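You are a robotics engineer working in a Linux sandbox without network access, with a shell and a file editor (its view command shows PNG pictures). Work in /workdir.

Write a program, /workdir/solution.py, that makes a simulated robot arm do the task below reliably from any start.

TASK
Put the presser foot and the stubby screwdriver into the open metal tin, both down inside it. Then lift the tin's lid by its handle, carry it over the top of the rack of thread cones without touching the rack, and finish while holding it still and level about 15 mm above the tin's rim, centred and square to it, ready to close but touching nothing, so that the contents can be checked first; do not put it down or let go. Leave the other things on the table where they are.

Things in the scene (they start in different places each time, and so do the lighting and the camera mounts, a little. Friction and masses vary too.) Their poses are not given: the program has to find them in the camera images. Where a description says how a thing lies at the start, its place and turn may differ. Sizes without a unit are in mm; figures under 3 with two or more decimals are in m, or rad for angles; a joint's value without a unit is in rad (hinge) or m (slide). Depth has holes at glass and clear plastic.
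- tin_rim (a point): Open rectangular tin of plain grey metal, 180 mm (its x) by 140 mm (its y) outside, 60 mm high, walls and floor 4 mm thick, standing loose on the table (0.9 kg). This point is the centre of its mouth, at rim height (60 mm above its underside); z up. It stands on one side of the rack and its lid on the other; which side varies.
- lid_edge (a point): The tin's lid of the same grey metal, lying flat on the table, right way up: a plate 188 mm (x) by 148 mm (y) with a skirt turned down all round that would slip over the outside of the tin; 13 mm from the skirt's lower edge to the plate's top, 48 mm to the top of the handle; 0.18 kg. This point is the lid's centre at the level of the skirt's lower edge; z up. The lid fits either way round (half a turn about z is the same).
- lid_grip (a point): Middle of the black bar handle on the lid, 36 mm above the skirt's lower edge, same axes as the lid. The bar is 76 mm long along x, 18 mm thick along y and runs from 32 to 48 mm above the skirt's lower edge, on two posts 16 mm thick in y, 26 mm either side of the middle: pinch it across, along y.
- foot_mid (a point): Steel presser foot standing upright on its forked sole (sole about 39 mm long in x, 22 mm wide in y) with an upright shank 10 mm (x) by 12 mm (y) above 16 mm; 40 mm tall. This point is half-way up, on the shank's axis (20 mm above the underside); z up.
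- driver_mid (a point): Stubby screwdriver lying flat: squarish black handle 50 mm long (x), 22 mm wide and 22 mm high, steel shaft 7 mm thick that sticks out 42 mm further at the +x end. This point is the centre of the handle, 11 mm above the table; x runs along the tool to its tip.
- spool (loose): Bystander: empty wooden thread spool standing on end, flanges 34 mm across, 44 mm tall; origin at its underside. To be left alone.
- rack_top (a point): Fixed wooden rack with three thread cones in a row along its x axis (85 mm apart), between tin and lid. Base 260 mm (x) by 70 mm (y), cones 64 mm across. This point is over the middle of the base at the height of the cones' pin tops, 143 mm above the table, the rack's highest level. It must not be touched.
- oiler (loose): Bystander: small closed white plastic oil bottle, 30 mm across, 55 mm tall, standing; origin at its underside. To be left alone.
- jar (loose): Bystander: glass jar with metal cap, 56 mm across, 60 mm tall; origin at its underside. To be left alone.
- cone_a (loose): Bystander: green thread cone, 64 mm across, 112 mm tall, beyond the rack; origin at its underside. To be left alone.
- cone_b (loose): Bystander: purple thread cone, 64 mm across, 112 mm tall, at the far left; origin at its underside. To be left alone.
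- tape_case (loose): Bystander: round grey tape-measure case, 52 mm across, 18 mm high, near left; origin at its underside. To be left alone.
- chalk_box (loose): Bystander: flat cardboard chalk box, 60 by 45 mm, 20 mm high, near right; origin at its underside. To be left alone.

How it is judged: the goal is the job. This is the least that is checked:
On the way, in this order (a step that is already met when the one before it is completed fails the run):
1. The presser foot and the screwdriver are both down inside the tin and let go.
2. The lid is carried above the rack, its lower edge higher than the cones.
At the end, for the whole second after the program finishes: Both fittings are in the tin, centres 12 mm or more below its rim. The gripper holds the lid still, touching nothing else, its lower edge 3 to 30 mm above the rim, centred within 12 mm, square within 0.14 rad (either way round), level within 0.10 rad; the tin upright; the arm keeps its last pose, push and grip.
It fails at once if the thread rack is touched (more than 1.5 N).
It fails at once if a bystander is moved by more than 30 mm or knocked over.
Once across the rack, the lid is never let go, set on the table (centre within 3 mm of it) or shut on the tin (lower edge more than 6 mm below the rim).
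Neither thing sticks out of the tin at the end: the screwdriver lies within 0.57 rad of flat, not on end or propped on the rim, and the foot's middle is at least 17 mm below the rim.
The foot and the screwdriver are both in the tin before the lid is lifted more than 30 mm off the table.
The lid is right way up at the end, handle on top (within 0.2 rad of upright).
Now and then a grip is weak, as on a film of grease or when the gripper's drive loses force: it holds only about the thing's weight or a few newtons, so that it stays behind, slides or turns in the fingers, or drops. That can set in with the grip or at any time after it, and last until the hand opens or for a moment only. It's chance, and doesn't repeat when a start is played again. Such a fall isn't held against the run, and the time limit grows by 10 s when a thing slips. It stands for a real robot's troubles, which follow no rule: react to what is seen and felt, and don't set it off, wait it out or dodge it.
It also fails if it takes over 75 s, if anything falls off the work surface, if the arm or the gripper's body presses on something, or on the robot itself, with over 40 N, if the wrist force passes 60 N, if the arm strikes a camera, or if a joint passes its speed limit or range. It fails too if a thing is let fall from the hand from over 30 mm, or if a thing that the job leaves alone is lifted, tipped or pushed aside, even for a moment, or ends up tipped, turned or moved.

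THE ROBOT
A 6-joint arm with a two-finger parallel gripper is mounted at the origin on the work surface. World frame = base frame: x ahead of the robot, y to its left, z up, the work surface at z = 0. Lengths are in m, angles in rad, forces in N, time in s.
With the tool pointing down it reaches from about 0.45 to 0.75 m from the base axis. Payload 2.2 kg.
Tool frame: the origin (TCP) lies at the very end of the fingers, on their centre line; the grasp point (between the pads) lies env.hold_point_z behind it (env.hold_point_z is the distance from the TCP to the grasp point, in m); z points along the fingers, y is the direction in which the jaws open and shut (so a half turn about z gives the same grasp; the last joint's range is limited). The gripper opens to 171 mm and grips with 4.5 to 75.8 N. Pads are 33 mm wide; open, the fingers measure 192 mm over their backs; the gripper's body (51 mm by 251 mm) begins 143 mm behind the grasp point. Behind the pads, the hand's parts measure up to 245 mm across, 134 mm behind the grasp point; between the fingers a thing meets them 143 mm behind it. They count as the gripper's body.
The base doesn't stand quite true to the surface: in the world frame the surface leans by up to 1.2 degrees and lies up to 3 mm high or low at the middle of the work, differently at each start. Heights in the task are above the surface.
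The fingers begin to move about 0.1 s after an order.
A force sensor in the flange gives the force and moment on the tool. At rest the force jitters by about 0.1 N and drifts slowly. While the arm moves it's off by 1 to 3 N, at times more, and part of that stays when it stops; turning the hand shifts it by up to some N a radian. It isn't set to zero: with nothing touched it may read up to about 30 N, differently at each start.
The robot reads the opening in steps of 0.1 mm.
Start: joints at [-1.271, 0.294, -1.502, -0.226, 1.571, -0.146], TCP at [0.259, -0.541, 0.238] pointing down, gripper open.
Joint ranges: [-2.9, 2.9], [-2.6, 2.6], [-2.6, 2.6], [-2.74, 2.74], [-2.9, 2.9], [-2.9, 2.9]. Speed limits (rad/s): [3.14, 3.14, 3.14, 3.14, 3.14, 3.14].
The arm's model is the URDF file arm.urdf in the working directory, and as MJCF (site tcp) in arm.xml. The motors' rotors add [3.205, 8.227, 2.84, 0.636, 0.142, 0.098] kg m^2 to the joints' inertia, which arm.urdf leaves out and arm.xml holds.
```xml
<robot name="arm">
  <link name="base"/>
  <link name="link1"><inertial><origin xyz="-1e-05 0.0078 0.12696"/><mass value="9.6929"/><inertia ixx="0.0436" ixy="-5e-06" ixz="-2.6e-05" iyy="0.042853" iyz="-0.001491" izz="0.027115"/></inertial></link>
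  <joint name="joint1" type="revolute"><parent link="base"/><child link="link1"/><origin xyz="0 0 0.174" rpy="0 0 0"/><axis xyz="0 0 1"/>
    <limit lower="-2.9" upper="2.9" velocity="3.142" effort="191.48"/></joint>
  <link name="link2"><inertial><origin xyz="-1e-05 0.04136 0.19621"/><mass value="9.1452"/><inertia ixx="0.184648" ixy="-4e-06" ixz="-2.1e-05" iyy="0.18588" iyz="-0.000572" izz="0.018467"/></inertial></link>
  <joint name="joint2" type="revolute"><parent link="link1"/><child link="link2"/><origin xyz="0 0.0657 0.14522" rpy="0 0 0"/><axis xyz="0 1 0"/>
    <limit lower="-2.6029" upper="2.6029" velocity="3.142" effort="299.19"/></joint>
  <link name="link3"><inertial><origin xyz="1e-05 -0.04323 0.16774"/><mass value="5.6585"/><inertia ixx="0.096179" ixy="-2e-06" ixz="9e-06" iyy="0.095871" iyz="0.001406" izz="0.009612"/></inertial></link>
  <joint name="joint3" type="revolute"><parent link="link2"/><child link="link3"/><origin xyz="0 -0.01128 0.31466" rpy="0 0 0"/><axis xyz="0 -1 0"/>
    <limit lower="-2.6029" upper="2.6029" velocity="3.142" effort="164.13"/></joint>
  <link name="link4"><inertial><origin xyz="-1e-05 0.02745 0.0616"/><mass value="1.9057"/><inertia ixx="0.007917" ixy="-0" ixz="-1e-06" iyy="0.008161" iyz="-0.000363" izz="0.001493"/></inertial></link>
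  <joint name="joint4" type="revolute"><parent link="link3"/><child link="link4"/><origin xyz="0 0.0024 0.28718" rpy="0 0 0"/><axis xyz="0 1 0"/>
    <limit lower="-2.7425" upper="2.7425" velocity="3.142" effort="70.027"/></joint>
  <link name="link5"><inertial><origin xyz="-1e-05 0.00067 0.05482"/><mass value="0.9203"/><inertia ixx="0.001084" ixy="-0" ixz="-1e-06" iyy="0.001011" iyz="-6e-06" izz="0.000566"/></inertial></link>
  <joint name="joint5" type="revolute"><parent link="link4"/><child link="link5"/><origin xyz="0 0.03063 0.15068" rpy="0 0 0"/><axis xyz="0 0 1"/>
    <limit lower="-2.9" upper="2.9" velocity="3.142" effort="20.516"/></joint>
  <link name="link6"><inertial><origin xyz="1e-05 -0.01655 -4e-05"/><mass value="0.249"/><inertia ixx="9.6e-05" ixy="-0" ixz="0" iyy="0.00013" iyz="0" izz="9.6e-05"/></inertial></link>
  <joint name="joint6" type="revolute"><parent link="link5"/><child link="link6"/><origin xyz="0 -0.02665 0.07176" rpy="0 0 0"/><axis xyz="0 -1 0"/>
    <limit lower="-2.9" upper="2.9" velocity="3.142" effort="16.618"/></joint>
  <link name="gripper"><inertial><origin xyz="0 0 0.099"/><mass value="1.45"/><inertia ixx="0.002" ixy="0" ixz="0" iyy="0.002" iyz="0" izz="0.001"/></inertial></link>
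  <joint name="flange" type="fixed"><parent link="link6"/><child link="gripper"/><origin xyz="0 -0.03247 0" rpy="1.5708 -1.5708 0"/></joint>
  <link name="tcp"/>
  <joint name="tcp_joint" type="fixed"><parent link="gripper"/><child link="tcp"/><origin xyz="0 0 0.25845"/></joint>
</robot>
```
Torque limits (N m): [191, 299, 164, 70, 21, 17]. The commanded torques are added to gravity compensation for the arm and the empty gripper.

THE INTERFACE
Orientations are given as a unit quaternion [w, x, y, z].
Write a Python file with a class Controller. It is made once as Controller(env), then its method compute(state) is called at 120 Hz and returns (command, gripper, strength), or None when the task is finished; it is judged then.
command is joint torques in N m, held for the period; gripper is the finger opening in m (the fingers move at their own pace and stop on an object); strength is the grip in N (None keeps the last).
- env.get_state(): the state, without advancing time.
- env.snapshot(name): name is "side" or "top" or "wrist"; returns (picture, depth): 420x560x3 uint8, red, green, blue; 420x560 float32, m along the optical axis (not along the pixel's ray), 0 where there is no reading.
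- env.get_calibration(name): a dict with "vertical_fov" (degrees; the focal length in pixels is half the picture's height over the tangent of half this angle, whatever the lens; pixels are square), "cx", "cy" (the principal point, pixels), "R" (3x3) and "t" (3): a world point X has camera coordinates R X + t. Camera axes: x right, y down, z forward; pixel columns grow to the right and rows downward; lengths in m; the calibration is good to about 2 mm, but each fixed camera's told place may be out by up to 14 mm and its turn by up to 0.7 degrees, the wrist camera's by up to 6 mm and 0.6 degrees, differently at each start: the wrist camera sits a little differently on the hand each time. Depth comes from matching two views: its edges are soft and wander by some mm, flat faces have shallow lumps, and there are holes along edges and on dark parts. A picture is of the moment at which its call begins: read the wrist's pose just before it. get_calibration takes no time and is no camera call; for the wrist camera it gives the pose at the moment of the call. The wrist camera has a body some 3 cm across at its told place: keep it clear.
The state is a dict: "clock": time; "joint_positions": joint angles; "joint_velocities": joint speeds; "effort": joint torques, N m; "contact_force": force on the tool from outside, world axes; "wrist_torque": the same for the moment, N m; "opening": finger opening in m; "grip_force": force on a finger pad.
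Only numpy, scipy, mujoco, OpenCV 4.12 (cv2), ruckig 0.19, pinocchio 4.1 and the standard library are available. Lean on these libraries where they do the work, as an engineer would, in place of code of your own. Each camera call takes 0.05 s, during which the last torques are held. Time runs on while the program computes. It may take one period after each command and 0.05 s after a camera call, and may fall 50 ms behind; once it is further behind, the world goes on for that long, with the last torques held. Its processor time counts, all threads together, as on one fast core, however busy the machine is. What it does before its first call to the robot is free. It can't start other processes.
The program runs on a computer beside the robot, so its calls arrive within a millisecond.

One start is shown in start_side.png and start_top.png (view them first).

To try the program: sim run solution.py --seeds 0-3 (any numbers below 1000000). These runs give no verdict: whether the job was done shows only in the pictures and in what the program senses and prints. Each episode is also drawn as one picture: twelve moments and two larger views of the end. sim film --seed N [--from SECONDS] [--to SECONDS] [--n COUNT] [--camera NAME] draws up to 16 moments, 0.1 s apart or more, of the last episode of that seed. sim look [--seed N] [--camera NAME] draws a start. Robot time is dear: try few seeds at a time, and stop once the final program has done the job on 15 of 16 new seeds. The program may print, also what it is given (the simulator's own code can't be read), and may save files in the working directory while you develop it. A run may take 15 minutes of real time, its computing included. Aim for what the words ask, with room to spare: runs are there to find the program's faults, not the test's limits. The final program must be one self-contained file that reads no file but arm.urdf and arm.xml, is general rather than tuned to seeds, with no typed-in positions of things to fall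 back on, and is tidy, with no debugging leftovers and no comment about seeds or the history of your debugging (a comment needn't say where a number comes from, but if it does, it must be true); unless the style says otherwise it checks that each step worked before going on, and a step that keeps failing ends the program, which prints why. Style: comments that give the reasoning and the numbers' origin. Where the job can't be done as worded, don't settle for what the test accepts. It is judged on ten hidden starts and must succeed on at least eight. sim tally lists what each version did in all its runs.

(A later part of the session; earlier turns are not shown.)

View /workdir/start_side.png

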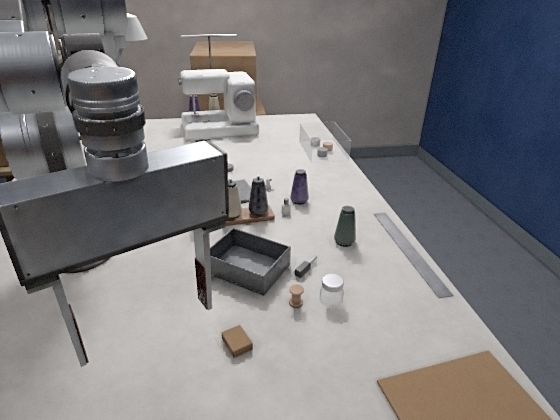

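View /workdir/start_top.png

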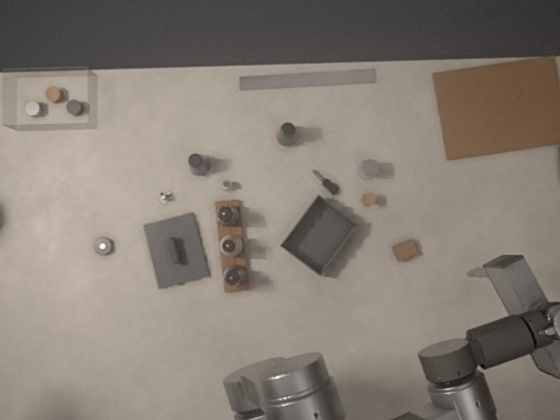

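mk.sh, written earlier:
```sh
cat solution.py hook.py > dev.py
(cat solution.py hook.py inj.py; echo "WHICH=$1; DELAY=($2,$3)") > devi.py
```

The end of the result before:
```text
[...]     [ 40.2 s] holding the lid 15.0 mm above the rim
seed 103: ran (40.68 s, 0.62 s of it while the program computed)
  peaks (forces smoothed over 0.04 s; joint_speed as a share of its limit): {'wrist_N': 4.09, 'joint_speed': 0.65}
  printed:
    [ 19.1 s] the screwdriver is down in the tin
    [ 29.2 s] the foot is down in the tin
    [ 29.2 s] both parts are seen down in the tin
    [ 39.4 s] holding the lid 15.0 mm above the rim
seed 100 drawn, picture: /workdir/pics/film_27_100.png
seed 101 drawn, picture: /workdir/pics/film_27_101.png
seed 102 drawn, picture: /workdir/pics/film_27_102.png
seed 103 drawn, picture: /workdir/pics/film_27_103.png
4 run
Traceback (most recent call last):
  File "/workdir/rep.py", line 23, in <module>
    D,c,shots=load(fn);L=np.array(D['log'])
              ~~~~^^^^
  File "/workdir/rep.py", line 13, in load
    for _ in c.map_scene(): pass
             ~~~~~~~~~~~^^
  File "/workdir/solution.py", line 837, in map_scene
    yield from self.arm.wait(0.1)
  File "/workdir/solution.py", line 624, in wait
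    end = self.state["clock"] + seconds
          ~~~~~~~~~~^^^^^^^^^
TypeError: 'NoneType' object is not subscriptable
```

```bash
cd /workdir; python -c "
import pickle,numpy as np
L=np.array(pickle.load(open('data/r_56986.pkl','rb'))['log']);e=abs(L[:,1:7]-L[:,7:13]);print(e.max(0));i=np.diff(L[:,0]).argmax();print(L[i:i+2,0],e[i+1])"; wc solution.py; awk 'length>115' solution.py; sed -n 20,85p solution.py; sed -n 755,1120p solution.py
```

```text
[0.00190133 0.00207233 0.00281864 0.00359911 0.00177205 0.00453008]
[7.7917 8.5167] [0.00020037 0.00037769 0.00041197 0.00019527 0.00032578 0.00010303]
 1134  6250 52247 solution.py
DT = 1 / 120

# Sizes from the task description.
TIN_HALF = np.array([0.090, 0.070])
TIN_WALL = 0.004
TIN_HEIGHT = 0.060
LID_HALF = np.array([0.094, 0.074])
LID_PLATE = 0.013                # top of the plate above the skirt's lower edge
LID_BAR = 0.018                  # thickness of the handle
LID_GAP = 0.015                  # wanted gap between skirt and rim
RACK_HALF = np.array([0.130, 0.035])
RACK_HEIGHT = 0.143
CONE_PITCH = 0.085
FULL_OPENING = 0.171
PAD_HALF = 0.0165
FINGER_THICK = 0.0105            # (192 - 171) / 2
BODY_HALF = np.array([0.026, 0.126])
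BODY_RISE = 0.1455               # lowest part of the hand above the fingertips: 134 + 11.5

# The pads end in a ledge this far behind the fingertips, as the depth camera sees it;
# measured by touching the table with the fingertips.
PAD_LEDGE = 0.0834

# Fingertip heights. When travelling, the carried lid clears the rack by 63 mm and the
# screwdriver would clear it even if it swung to hang tip down.
TRAVEL_Z = 0.225
LOOK_Z = 0.185
SURVEY_Z = 0.30
LID_GRIP_Z = 0.019               # 6 mm above the plate: as much pad under the bar as is safe

# (azimuth, radius) of overlapping views of the sector that the arm reaches pointing down.
SURVEY_STOPS = ((-0.63, 0.64), (-0.45, 0.48), (-0.21, 0.64), (0.0, 0.48),
                (0.21, 0.64), (0.45, 0.48), (0.63, 0.64))

PART_GRIP = 20.0                 # many times the parts' weight, yet they slide before anything jams
LID_GRIP = 45.0
LIGHT_GRIP = 5.0
FULL_GRIP = 75.0
TOUCH_FORCE = 6.0                # twice the force sensor's error while moving
MAX_TRIES = 5                    # for each of the three things

# Limits of (azimuth, radius, height, yaw from the radial, pitch, roll).
VELOCITY = np.array([0.9, 0.35, 0.35, 2.0, 0.8, 0.8])
ACCELERATION = np.array([2.2, 1.3, 1.5, 6.0, 3.0, 3.0])
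JERK = 7 * ACCELERATION
JOINT_SPEED = 2.3                # of the 3.14 allowed
CREEP = 0.07                     # speed wherever a contact is possible

CELL = 0.002
MAP_ORIGIN = np.array([0.05, -0.80])
MAP_SHAPE = (430, 800)
CELL_XY = MAP_ORIGIN + CELL * (np.stack(np.indices(MAP_SHAPE), axis=-1) + 0.5)
CELL_RADIUS = np.linalg.norm(CELL_XY, axis=-1)
WORK_AREA = (CELL_RADIUS > 0.33) & (CELL_RADIUS < 0.82)      # the arm's reach and a margin

FLIP = np.diag([1.0, -1.0, -1.0, 1.0])       # turns a z-up frame into a downward tool frame
HALF_TURN = np.diag([-1.0, -1.0, 1.0, 1.0])
LID_GRIPPED = FLIP.copy()                    # the tool in the lid's frame, and the other way round
LID_GRIPPED[2, 3] = LID_GRIP_Z


class Failure(Exception):
    """The job cannot go on; the message says why."""


# ---------------------------------------------------------------------------- geometry
            return None
        return self.arm.torque(), self.opening, self.strength

    def say(self, message):
        print(f"[{self.arm.state['clock']:5.1f} s] {message}")

    def run(self):
        yield from self.map_scene()
        yield from self.stow_parts()
        yield from self.present_lid()

    # Looking

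    def shoot(self):
        yield from self.arm.wait(0.1)
        hand = self.arm.forward(self.env.get_state()["joint_positions"])
        calibration = self.env.get_calibration("wrist")
        shot = Shot.from_depth(self.env.snapshot("wrist")[1], calibration, hand)
        yield
        return shot

    def table_points(self, shots):
        to_table = np.linalg.inv(self.arm.table)
        return np.vstack([apply(to_table @ shot.hand @ self.correction, shot.scene()) for shot in shots])

    def sweep(self):
        """Shots of the whole work area, beginning at the nearer end."""
        self.opening = FULL_OPENING
        shots = []
        for azimuth, radius in SURVEY_STOPS[::1 if self.arm.pose[1, 3] < 0 else -1]:
            yield from self.arm.move(from_coords([azimuth, radius, SURVEY_Z, 0, 0, 0]))
            shots.append((yield from self.shoot()))
        yield from self.arm.rest()
        return shots

    def look_at(self, xy, yaw, z, back):
        """Look down at a spot from `back` behind it, so that the fingers do not hide it."""
        hand = upright(xy, z, yaw) @ shift(-back) @ FLIP
        if not self.arm.reaches(hand):
            radius = np.clip(np.linalg.norm(xy) - back, 0.40, 0.68)
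            hand = from_coords([np.arctan2(xy[1], xy[0]), radius, z, 0, 0, 0])
        yield from self.arm.move(hand)
        return Sight.of(self.table_points([(yield from self.shoot())]), self.ground)

    def search(self, find, near, name):
        """Find a lost thing: around where it was lost, then over the whole work area."""
        self.opening = FULL_OPENING
        found = find((yield from self.look_at(near, np.arctan2(near[1], near[0]), SURVEY_Z, 0.03)))
        if found is None:
            found = find(Sight.of(self.table_points((yield from self.sweep())), self.ground))
        if found is None:
            raise Failure(f"the {name} cannot be found, or lies so that it cannot be picked up")
        return found

    def map_scene(self):
        shots = [(yield from self.shoot())]
        shots += yield from self.sweep()
        self.correction, self.arm.table = calibrate(shots)
        points = self.table_points(shots)
        heights = height_map(points)
        self.pins = find_rack_pins(heights)
        self.tin = refine_tin(find_tin(heights), points)
        self.lid = find_lid_outline(heights)
        # The two parts are told from the bystanders by shape, with the large things masked.
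        along = self.pins[2] - self.pins[0]
        rack = upright(self.pins[1], 0, np.arctan2(along[1], along[0]))
        large = (rect_mask(self.tin, TIN_HALF + 0.004) | rect_mask(self.lid, LID_HALF + 0.004)
                 | rect_mask(rack, RACK_HALF + 0.004) | grow(heights > 0.08, 0.012))
        sight = Sight.of(points, large.astype(np.float32))
        driver = find_driver(sight)
        self.parts = {"screwdriver": driver, "foot": pick_out_foot(sight, driver)}
        self.ground = cv2.morphologyEx(heights, cv2.MORPH_OPEN, np.ones((3, 3), np.uint8))
        self.ground[self.ground < 0.006] = 0
        for name, part in self.parts.items():
            if part is None:
                raise Failure(f"the {name} was not found")
            self.ground[grow(part.footprint(), 0.002) & ~large] = 0
        # Thin edges read low in depth, so the walls and pins are entered at their true height.
        self.ground[rect_mask(self.tin, TIN_HALF)] = TIN_HEIGHT
        self.ground[rect_mask(self.tin, TIN_HALF - TIN_WALL)] = TIN_WALL
        for pin in self.pins:
            self.ground[disc_mask(pin, 0.010)] = RACK_HEIGHT
        yield from self.arm.wait(0.1)

    def obstacles(self, xy, skip=None):
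        """Points on everything within the hand's span of a spot, but for one part."""
        near = disc_mask(xy, 0.21)
        others = [part.body for name, part in self.parts.items() if part and name != skip]
        return np.vstack([cell_tops(self.ground, near & (self.ground > 0.006)), *others])

    # Gripping

    def empty(self):
        """The fingers have closed on nothing: even the screwdriver's shaft keeps them 7 mm apart."""
        return self.arm.state["opening"] < 0.002

    def weak(self):
        return self.arm.state["grip_force"] < 0.6 * self.strength

    def open_to(self, opening):
        self.opening = opening
        end = self.arm.state["clock"] + 2.0
        while abs(self.arm.state["opening"] - opening) > 0.0015:
            if self.arm.state["clock"] > end:
                raise Failure("the fingers do not reach the ordered opening")
            yield

    def close(self, strength):
        """Close until the fingers come to rest; returns whether they hold something firmly."""
        self.opening, self.strength = 0.0, strength
        yield from self.arm.wait(0.2)
        last = np.inf
        while abs(self.arm.state["opening"] - last) > 0.0003:
            last = self.arm.state["opening"]
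            yield from self.arm.wait(0.12)
        return not self.empty() and not self.weak()

    def rise(self, alarm=None):
        """Straight up to travelling height, or as near to it as the arm reaches."""
        for z in (TRAVEL_Z, LOOK_Z):
            above = at_height(self.arm.pose, z)
            if self.arm.reaches(above):
                break
        return (yield from self.arm.move(above, alarm=alarm))

    def grasp(self, hand, opening, approach, strength):
        """Come down on a thing, the last `approach` slowly, and pinch it; False if that failed."""
        self.opening = opening
        ready = hand @ shift(z=-approach)
        yield from self.arm.move(at_height(ready, max(LOOK_Z, ready[2, 3])))
        yield from self.open_to(opening)
        arrived = ((yield from self.arm.move(ready, touch=2 * TOUCH_FORCE))
                   and (yield from self.arm.move(hand, speed=CREEP, touch=TOUCH_FORCE)))
        # Meeting the surface in the last millimetres does no harm to the grasp.
        if not arrived and difference(self.arm.pose, hand)[0] < 0.004:
            arrived = yield from self.arm.move(self.arm.pose @ shift(z=-0.003))
        if arrived and (yield from self.close(strength)):
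            return True
        self.say("the grip is empty or weak" if arrived else "the fingers met something on the way down")
        yield from self.open_to(opening)
        yield from self.rise()
        return False

    # The two parts

    def find_part(self, name, sight, near):
        if name == "screwdriver":
            return find_driver(sight, near)
        return find_foot(sight, find_driver(sight), near)

    def stowed(self, name):
        """Inside the walls and low. Lying flat the screwdriver's top is 26 mm up, the foot's at most 44."""
        part = self.parts[name]
        if part is None:
            return False
        inside = box_distance(local_xy(self.tin, part.body[:, :2]), 0, TIN_HALF).max() < 0
        return inside and part.top < (0.042 if name == "screwdriver" else 0.052)

    def stow_parts(self):
        tries = dict.fromkeys(self.parts, 0)
        while waiting := [name for name in self.parts if not self.stowed(name)]:
            name = waiting[0]
            if self.parts[name] is None:
                near = self.arm.pose[:2, 3]
                self.parts[name] = yield from self.search(
                    lambda sight: self.find_part(name, sight, near), near, name)
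                if self.stowed(name):
                    yield from self.check_tin(name)
                continue
            tries[name] += 1
            if tries[name] > MAX_TRIES:
                raise Failure(f"the {name} is not down in the tin after {MAX_TRIES} tries")
            yield from self.stow(name)
        self.say("both parts are seen down in the tin")

    def stow(self, name):
        """One try at moving a part into the tin; leaves self.parts up to date."""
        part = self.parts[name]
        hand, width = part.grasps[0]
        self.opening = width + 0.024
        sight = yield from self.look_at(part.centre, yaw_of(outward(hand)), LOOK_Z, 0.045)
        seen = self.parts[name] = self.find_part(name, sight, part.centre)
        if seen is None or np.linalg.norm(seen.centre - part.centre) > 0.03:
            return                           # not, or only partly, in this view: look again
        hand, opening = self.choose_grasp(name)
        yield
        target = self.choose_place(name, hand, opening)
        if not (yield from self.grasp(hand, opening, seen.top - hand[2, 3] + 0.008, PART_GRIP)):
            return
        release = max(opening, self.arm.state["opening"] + 0.010)
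        lifted = yield from self.rise(self.empty)
        if lifted:                           # a part lost before this is still about where it was
            self.parts[name] = None
        if not (lifted and (yield from self.arm.move(at_height(target, TRAVEL_Z), alarm=self.empty))
                and (yield from self.lower_part(target))):
            self.say(f"the {name} slipped out of the fingers")
            yield from self.rise()
            return
        yield from self.open_to(release)
        yield from self.arm.wait(0.1)
        yield from self.rise()
        yield from self.check_tin(name)

    def choose_grasp(self, name):
        """The first grasp with ample room round the hand, or else the roomiest."""
        part = self.parts[name]
        obstacles = self.obstacles(part.centre, skip=name)
        best = (0.001, None, None)
        for gap in (0.010, 0.005):           # between each pad and the part
            for hand, width in part.grasps:
                hand, opening = outward(hand), width + 2 * gap
                room = clearance(hand, opening, obstacles)
                if room > best[0] and self.arm.reaches(hand, at_height(hand, LOOK_Z)):
                    best = (room, hand, opening)
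                    if room > 0.008:
                        return best[1:]
        if best[1] is None:
            raise Failure(f"the {name} lies where the hand cannot get at it")
        return best[1:]

    def choose_place(self, name, hand, opening):
        """Tool pose that sets the part on the tin's floor, clear of the walls and the other part."""
        part = self.parts[name]
        held = local(hand, part.body)[:, :2]
        low, high = held.min(axis=0), held.max(axis=0)
        middle, half = (low + high) / 2, (high - low) / 2
        obstacles = self.obstacles(self.tin[:2, 3], skip=name)
        z = hand[2, 3] - part.support + TIN_WALL + 0.001

        # Each part has its own half of the tin, the screwdriver lengthwise so that it has
        # room to fall flat should it have turned in the fingers.
        wanted = np.array([0.0, 0.024 if name == "screwdriver" else -0.030])
        spots = 0.008 * (np.indices((15, 11)).reshape(2, -1).T - (7, 5))
        spots = spots[np.argsort(np.linalg.norm(spots - wanted, axis=1))]
        turns = np.arange(0, 2 * np.pi, np.pi if name == "screwdriver" else np.pi / 2)
        best = (0.002, None)
        for spot in spots:
            poses = [self.tin @ upright(spot, z, turn) @ FLIP @ shift(*-middle) for turn in turns]
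            for pose in sorted(poses, key=lambda pose: abs(to_coords(pose)[3])):
                room = box_distance(local(pose, obstacles)[:, :2], middle, half).min()
                if room > best[0]:
                    room = min(room, clearance(pose, opening, obstacles))
                if room > best[0] and self.arm.reaches(pose, at_height(pose, TRAVEL_Z)):
                    best = (room, pose)
                    if room > 0.012:
                        return pose
        if best[1] is None:
            raise Failure(f"there is no room for the {name} in the tin")
        return best[1]

    def lower_part(self, target):
        """Lower the part to the tin's floor; False if it is lost on the way."""
        # Below 100 mm a part that hangs lower than it was gripped could meet the floor.
        yield from self.arm.move(at_height(target, 0.10), touch=2 * TOUCH_FORCE, alarm=self.empty)
        yield from self.arm.move(target, speed=CREEP, touch=TOUCH_FORCE, alarm=self.empty)
        if not self.empty() and self.arm.pose[2, 3] > target[2, 3] + 0.004:
            self.say("the part touched down early; easing the grip to let it settle")
            self.strength = LIGHT_GRIP
            yield from self.arm.wait(0.3)
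            yield from self.arm.move(target, speed=CREEP / 2, touch=2 * TOUCH_FORCE, alarm=self.empty)
        return not self.empty()

    def check_tin(self, newest):
        """Look straight down into the tin, and update the tin and the parts that should be in it."""
        centre = self.tin[:2, 3]
        sight = yield from self.look_at(centre, yaw_of(self.arm.pose), TRAVEL_Z, 0.07)
        expected = [name for name in self.parts if name == newest or self.stowed(name)]
        self.tin = refine_tin(self.tin, sight.points)
        sight.fresh &= rect_mask(self.tin, TIN_HALF + 0.03)
        for name in expected:
            self.parts[name] = self.find_part(name, sight, centre)
        self.say(f"the {newest} is {'down in' if self.stowed(newest) else 'not down in'} the tin")

    # The lid

    def present_lid(self):
        # From here on the lid is the thing to be found, and the tin's contents are scenery.
        self.ground[rect_mask(self.lid, LID_HALF + 0.008) & (self.ground < 0.055)] = 0
        self.ground[rect_mask(self.tin, TIN_HALF - TIN_WALL)] = 0.045
        crossed = False
        for _ in range(MAX_TRIES):
            if not (yield from self.take_lid(may_put_back=not crossed)):
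                continue
            above = at_height(outward(self.tin @ FLIP), TRAVEL_Z)
            via = None
            if not crossed:
                yaw = (to_coords(self.arm.pose)[3] + to_coords(above)[3]) / 2
                x, y = self.pins[1]
                via = from_coords([np.arctan2(y, x), np.hypot(x, y), TRAVEL_Z, yaw, 0, 0])
            if (yield from self.arm.move(above, via=via, alarm=self.empty)):
                crossed = True
                if (yield from self.hold_lid()):
                    return
            self.say("the lid slipped out of the fingers")
            self.lid = None
            yield from self.rise()
        raise Failure(f"the lid is not held over the tin after {MAX_TRIES} tries")

    def held_lid(self):
        """Pose of the lid in the tool frame; None if the fingers have lost it."""
        for _ in range(3):
            shot = yield from self.shoot()
            if self.empty():
                return None
            held = find_held_lid(apply(self.correction, shot.cloud[shot.valid]))
            if held is not None:
                return held
        raise Failure("the fingers hold something, but no lid is seen under them")

    def take_lid(self, may_put_back):
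        """Pick the lid up to travelling height; False if it stayed behind, fell or was put back."""
        if self.lid is None:
            self.lid = yield from self.search(find_lid, self.arm.pose[:2, 3], "lid")
        opening = self.opening = LID_BAR + 0.024
        sight = yield from self.look_at(self.lid[:2, 3], yaw_of(outward(self.lid @ FLIP)), TRAVEL_Z, 0.07)
        self.lid = find_lid(sight)
        if self.lid is None:
            return False
        # The middle of the bar is best, since the lid then hangs level even from a weak grip.
        for along in (0.0, 0.018, -0.018):
            hand = outward(self.lid @ LID_GRIPPED) @ shift(along)
            if self.arm.reaches(hand) and clearance(hand, opening, self.obstacles(hand[:2, 3])) > 0.002:
                break
        else:
            raise Failure("the lid lies where the hand cannot get at it")
        if not (yield from self.grasp(hand, opening, 0.037, LID_GRIP)):
            return False

        # The grip is checked just off the table and again at the top, because on this side
        # of the rack a sliding lid can still be put back and taken afresh.
        for z in (hand[2, 3] + 0.015, TRAVEL_Z):
            yield from self.arm.move(at_height(hand, z), alarm=self.empty)
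            held = yield from self.held_lid()
            if held is None:
                self.say("the lid slipped out of the fingers")
                yield from self.open_to(opening)
                yield from self.rise()
                return False
            slide, swing = difference(held, shift(-along) @ LID_GRIPPED)
            if may_put_back and (slide > 0.007 or swing > 0.08 or self.weak()):
                self.say("the grip on the lid is weak or sliding; putting it back")
                down = shift(z=max(0.0, held[2, 3] - LID_GRIP_Z)) @ hand
                low = min(z, down[2, 3] + 0.01 + LID_HALF[0] * np.sin(swing))
                yield from self.arm.move(at_height(hand, low), touch=2 * TOUCH_FORCE, alarm=self.empty)
                yield from self.arm.move(down, speed=CREEP, touch=TOUCH_FORCE, alarm=self.empty)
                yield from self.open_to(opening)
                yield from self.rise()
                return False
        if hand[2, 2] > -0.999:              # picked up askew after a fall: level it before it travels
            yield from self.arm.move(from_coords([*to_coords(self.arm.pose)[:4], 0, 0]), alarm=self.empty)
        return True

    def hold_lid(self):
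        """Steer the lid, as it is seen in the hand, to its place; False if it falls."""
        goal = outward(self.tin @ FLIP) @ FLIP @ shift(z=TIN_HEIGHT + LID_GAP)
        previous = None
        for _ in range(40):
            held = yield from self.held_lid()
            if held is None:
                return False
            if difference(held, LID_GRIPPED)[0] > 0.007:
                self.strength = FULL_GRIP    # it has slid, and may not be put down on this side
            lid = self.arm.pose @ held
            offset, tilt = difference(lid, goal)
            if offset < 0.003 and tilt < 0.025:
                # Two like sights a while apart show that it is not creeping in the fingers.
```

```bash
cd /workdir; sim run solution.py --seeds 104-109 | grep -v "is down in\|drawn"; sim run solution.py --seeds 110-115 | grep -v "is down in\|drawn"; ls pics | grep "_1[01][0-9]"
```

```text
seed 104: ran (40.17 s, 0.56 s of it while the program computed)
  peaks (forces smoothed over 0.04 s; joint_speed as a share of its limit): {'wrist_N': 4.59, 'joint_speed': 0.64}
  printed:
    [ 29.3 s] both parts are seen down in the tin
    [ 38.9 s] holding the lid 15.0 mm above the rim
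seed 105: ran (40.78 s, 0.6 s of it while the program computed)
  peaks (forces smoothed over 0.04 s; joint_speed as a share of its limit): {'wrist_N': 5.3, 'joint_speed': 0.64}
  printed:
    [ 29.6 s] both parts are seen down in the tin
    [ 39.5 s] holding the lid 15.0 mm above the rim
seed 106: ran (40.43 s, 0.57 s of it while the program computed)
  peaks (forces smoothed over 0.04 s; joint_speed as a share of its limit): {'wrist_N': 5.08, 'joint_speed': 0.64}
  printed:
    [ 29.0 s] both parts are seen down in the tin
    [ 39.1 s] holding the lid 15.0 mm above the rim
seed 107: ran (39.38 s, 0.53 s of it while the program computed)
  peaks (forces smoothed over 0.04 s; joint_speed as a share of its limit): {'wrist_N': 4.54, 'joint_speed': 0.58}
  printed:
    [ 28.9 s] both parts are seen down in the tin
    [ 38.1 s] holding the lid 15.0 mm above the rim
seed 108: ran (41.43 s, 0.68 s of it while the program computed)
  peaks (forces smoothed over 0.04 s; joint_speed as a share of its limit): {'wrist_N': 5.61, 'joint_speed': 0.65}
  printed:
    [ 30.2 s] both parts are seen down in the tin
    [ 40.1 s] holding the lid 15.0 mm above the rim
seed 109: ran (39.97 s, 0.72 s of it while the program computed)
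  peaks (forces smoothed over 0.04 s; joint_speed as a share of its limit): {'wrist_N': 4.98, 'joint_speed': 0.67}
  printed:
    [ 28.8 s] both parts are seen down in the tin
    [ 38.7 s] holding the lid 15.0 mm above the rim
6 run
seed 110: ran (41.67 s, 0.68 s of it while the program computed)
  peaks (forces smoothed over 0.04 s; joint_speed as a share of its limit): {'wrist_N': 5.16, 'joint_speed': 0.64}
  printed:
    [ 30.6 s] both parts are seen down in the tin
    [ 40.4 s] holding the lid 15.0 mm above the rim
seed 111: ran (41.03 s, 0.64 s of it while the program computed)
  peaks (forces smoothed over 0.04 s; joint_speed as a share of its limit): {'wrist_N': 5.31, 'joint_speed': 0.64}
  printed:
    [ 29.3 s] both parts are seen down in the tin
    [ 39.7 s] holding the lid 15.0 mm above the rim
seed 112: ran (40.92 s, 0.62 s of it while the program computed)
  peaks (forces smoothed over 0.04 s; joint_speed as a share of its limit): {'wrist_N': 4.79, 'joint_speed': 0.63}
  printed:
    [ 29.9 s] both parts are seen down in the tin
    [ 39.6 s] holding the lid 15.0 mm above the rim
seed 113: ran (42.67 s, 0.62 s of it while the program computed)
  peaks (forces smoothed over 0.04 s; joint_speed as a share of its limit): {'wrist_N': 3.88, 'joint_speed': 0.52}
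  printed:
    [ 31.3 s] both parts are seen down in the tin
    [ 41.4 s] holding the lid 15.0 mm above the rim
seed 114: ran (39.7 s, 0.52 s of it while the program computed)
  peaks (forces smoothed over 0.04 s; joint_speed as a share of its limit): {'wrist_N': 4.4, 'joint_speed': 0.65}
  printed:
    [ 28.3 s] both parts are seen down in the tin
    [ 38.4 s] holding the lid 15.0 mm above the rim
seed 115: ran (41.54 s, 0.44 s of it while the program computed)
  peaks (forces smoothed over 0.04 s; joint_speed as a share of its limit): {'wrist_N': 4.93, 'joint_speed': 0.66}
  printed:
    [ 30.3 s] both parts are seen down in the tin
    [ 40.2 s] holding the lid 15.0 mm above the rim
6 run
film_27_100.png
film_27_101.png
film_27_102.png
film_27_103.png
film_33_104.png
film_33_105.png
film_33_106.png
film_33_107.png
film_33_108.png
film_33_109.png
film_39_110.png
film_39_111.png
film_39_112.png
film_39_113.png
film_39_114.png
film_39_115.png
```

```bash
cd /workdir; python - <<'E'
import glob,cv2,numpy as np,subprocess,re
fs=sorted(glob.glob('pics/film_*_1[01][0-9].png'),key=lambda f:f[-7:])
t=[];d=[]
for f in fs:
    im=cv2.imread(f);s=f[-7:-4]
    t.append(np.hstack([im[450:675,900:1200],cv2.resize(im[675:,:600],(300,225))]))
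    p=subprocess.run(f'sim look --seed {s} --camera top',shell=True,capture_output=True,text=True).stdout.split()[-1]
    a=cv2.imread(p);b=cv2.resize(im[675:,600:],(560,420),interpolation=cv2.INTER_AREA)
    g=lambda x:cv2.cvtColor(x,cv2.COLOR_BGR2GRAY)
    d.append(cv2.putText(np.dstack([g(a),g(b),g(a)])[80:340,60:500].copy(),s,(5,20),0,.7,(0,255,255),2))
grid=lambda t:np.vstack([np.hstack(t[i:i+4]) for i in range(0,16,4)])
cv2.imwrite('m0.png',grid(t));cv2.imwrite('m1.png',grid(d))
E
sim tally
```

View /workdir/m0.png

View /workdir/m1.png

```text
version 1, p0.py: 1 runs, on seeds 1; peak wrist force 3 N, highest fall 0 mm, largest shift of a thing to be left alone 0 mm
version 2, p1.py: 1 runs, on seeds 1; peak wrist force 3 N, highest fall 0 mm, largest shift of a thing to be left alone 0 mm
version 3, p2.py: 3 runs, on seeds 2,4-5; peak wrist force 5 N, highest fall 0 mm, largest shift of a thing to be left alone 0 mm
version 4, dev.py: 2 runs, on seeds 1,4; peak wrist force 5 N, highest fall 0 mm, largest shift of a thing to be left alone 0 mm
version 5, devi.py: 3 runs, on seeds 10-12; peak wrist force 6 N, highest fall 173 mm, largest shift of a thing to be left alone 2 mm
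version 6, devi.py: 3 runs, on seeds 13-15; peak wrist force 7 N, highest fall 190 mm, largest shift of a thing to be left alone 0 mm
version 7, devt.py: 2 runs, on seeds 12,15; peak wrist force 25 N, highest fall 0 mm, largest shift of a thing to be left alone 5 mm
version 8, devi.py: 4 runs, on seeds 20-23; peak wrist force 13 N, highest fall 112 mm, largest shift of a thing to be left alone 1 mm
version 9, devt.py: 3 runs, on seeds 10-11,15; peak wrist force 11 N, highest fall 0 mm, largest shift of a thing to be left alone 0 mm
version 10, dev.py: 1 runs, on seeds 21; peak wrist force 5 N, highest fall 0 mm, largest shift of a thing to be left alone 0 mm
version 11, solution.py as it stands: 16 runs, on seeds 100-115; peak wrist force 6 N, highest fall 0 mm, largest shift of a thing to be left alone 0 mm
```

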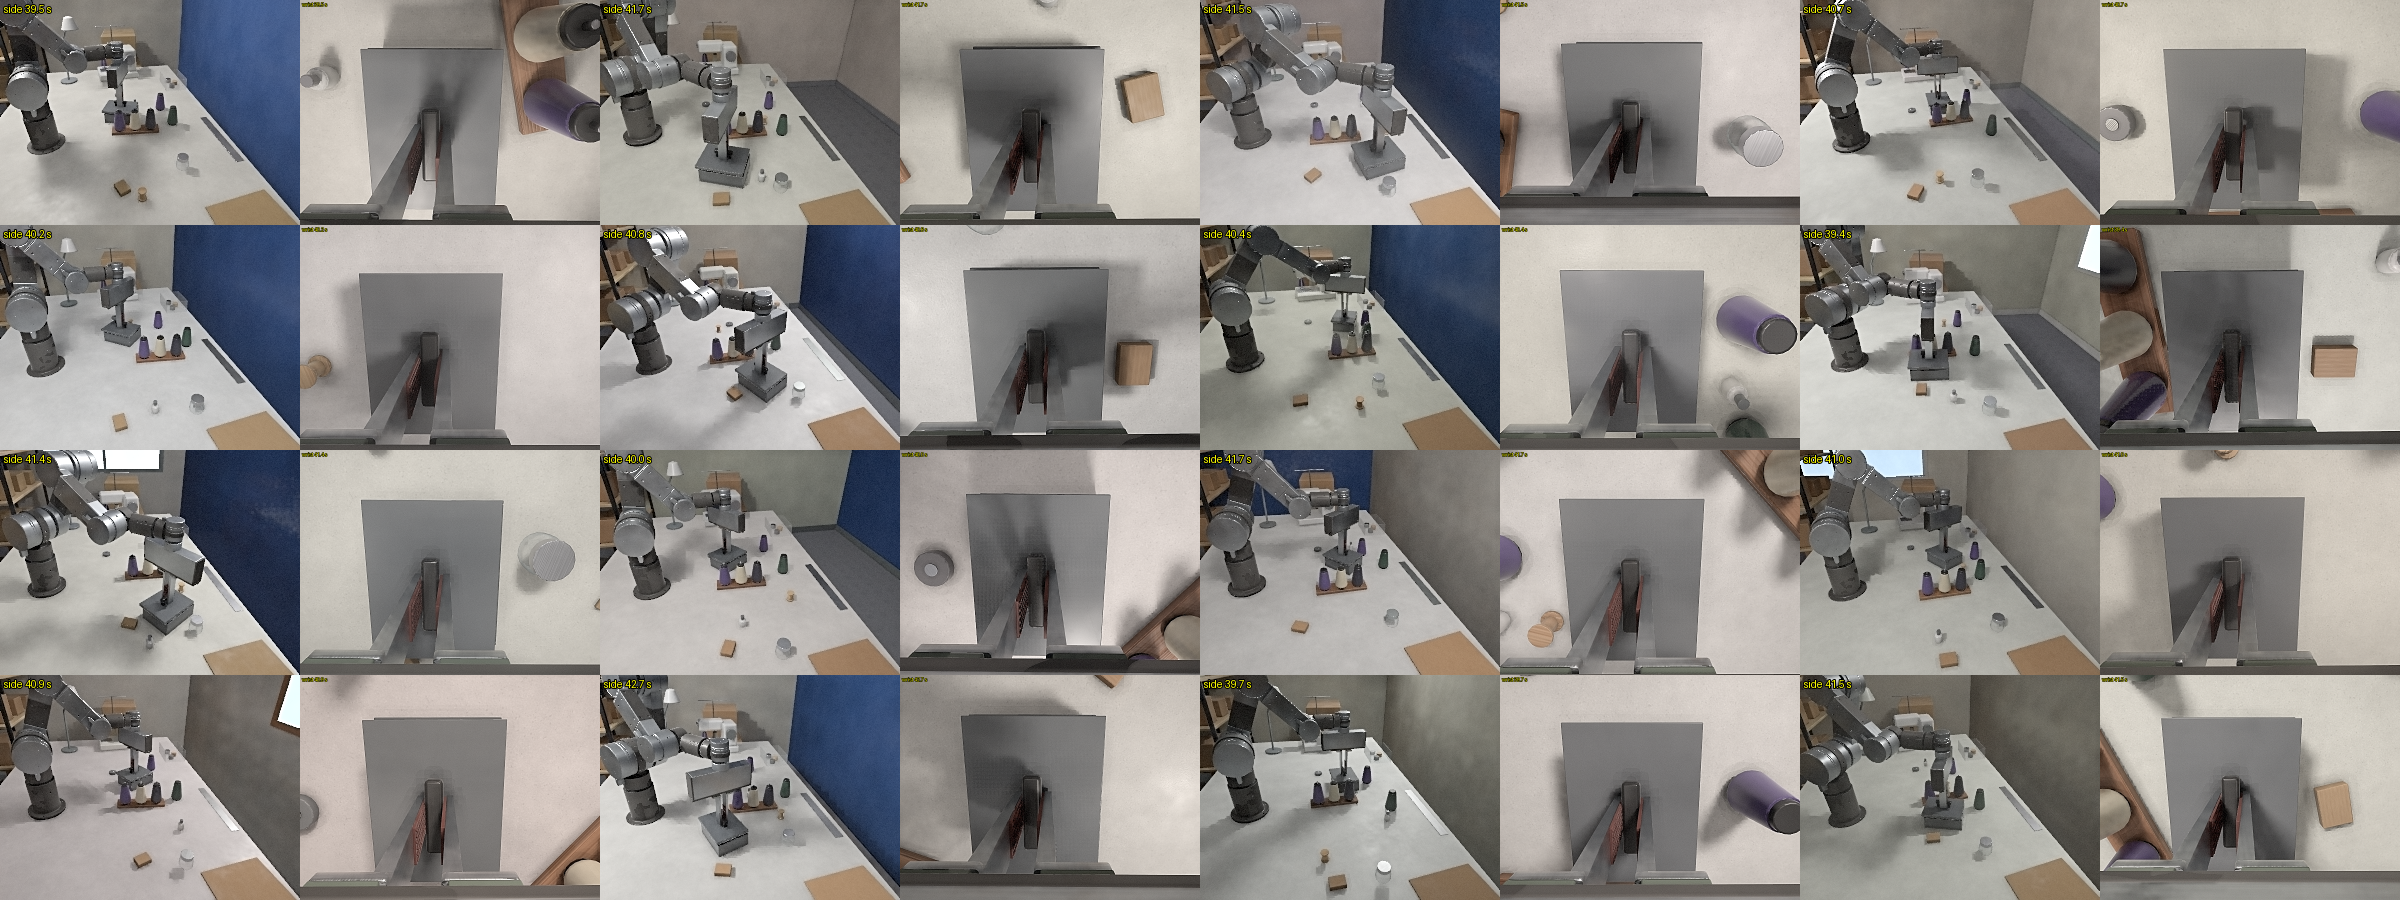

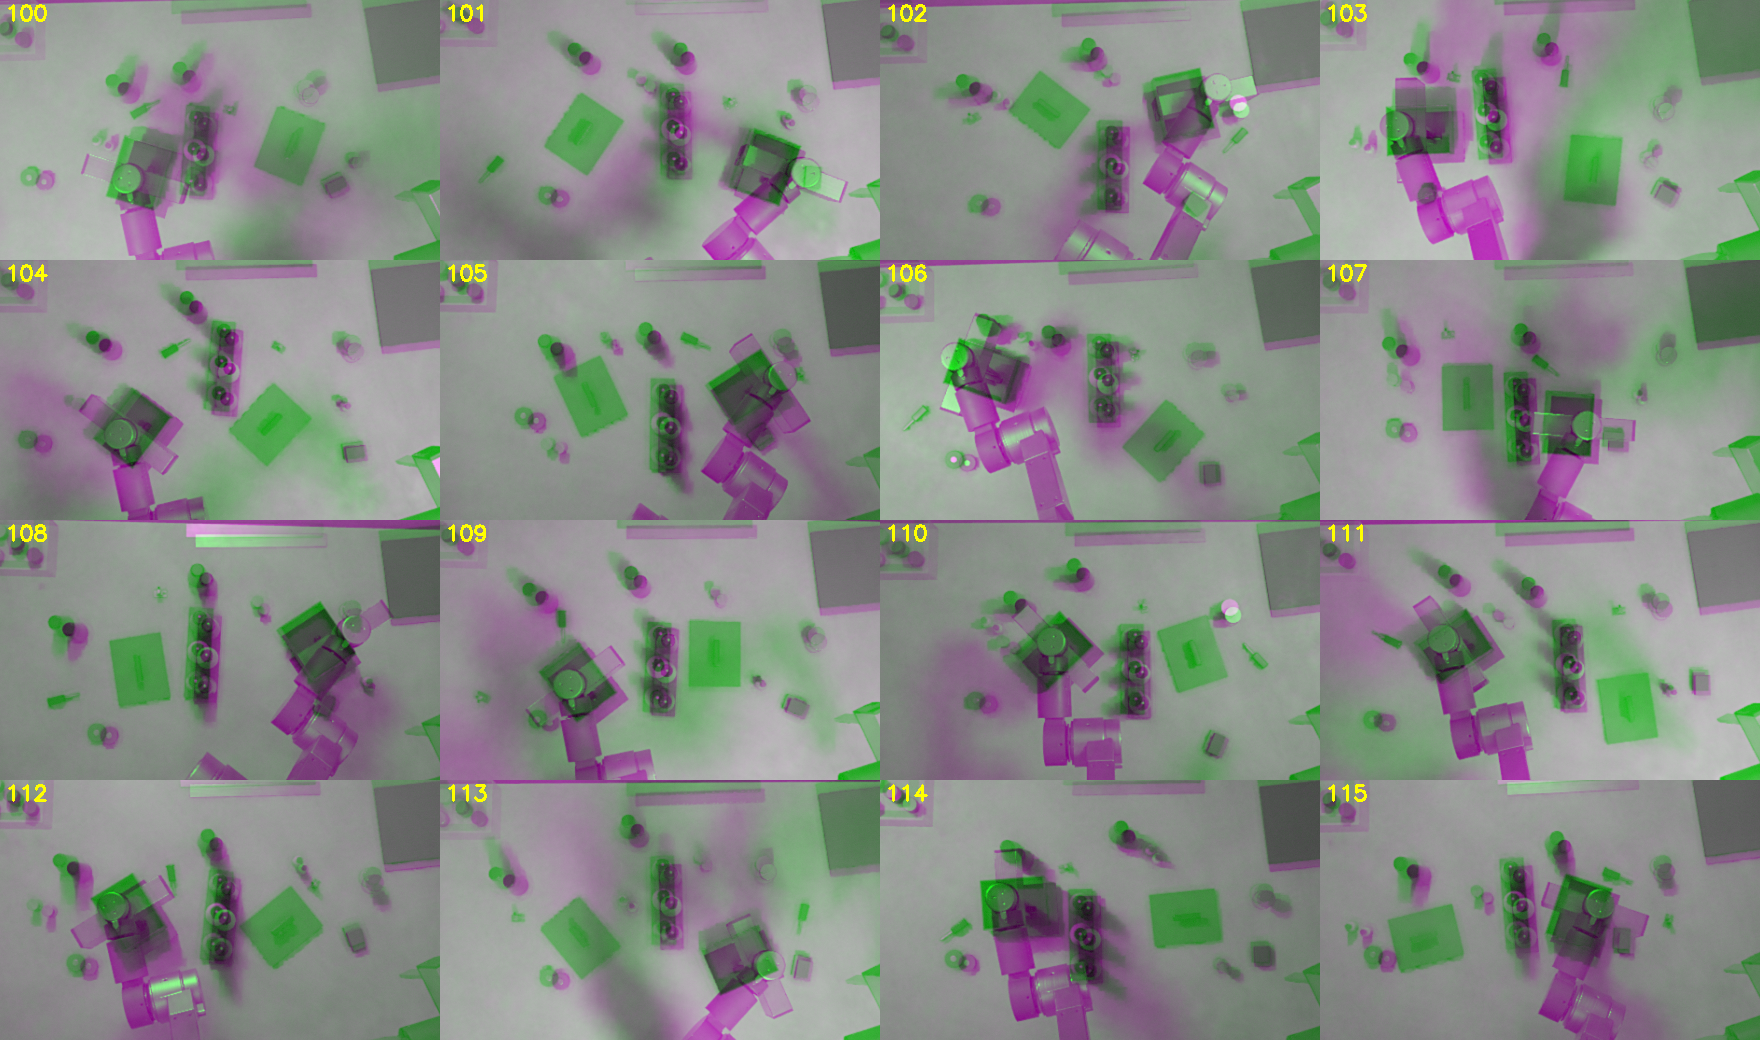

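```bash
cd /workdir; rm -rf data __pycache__ p0.py p1.py p2.py k.py v.py v2.py c.py off.py off2.py ed.py hook.py inj.py mk.sh dev.py devi.py devt.py rep.py fuzz.py sheet.py m.png m0.png m1.png m2.png; ls; sim tally | tail -1
```

```text
arm.urdf
arm.xml
pics
solution.py
start_side.png
start_top.png
version 11, solution.py as it stands: 16 runs, on seeds 100-115; peak wrist force 6 N, highest fall 0 mm, largest shift of a thing to be left alone 0 mm
```

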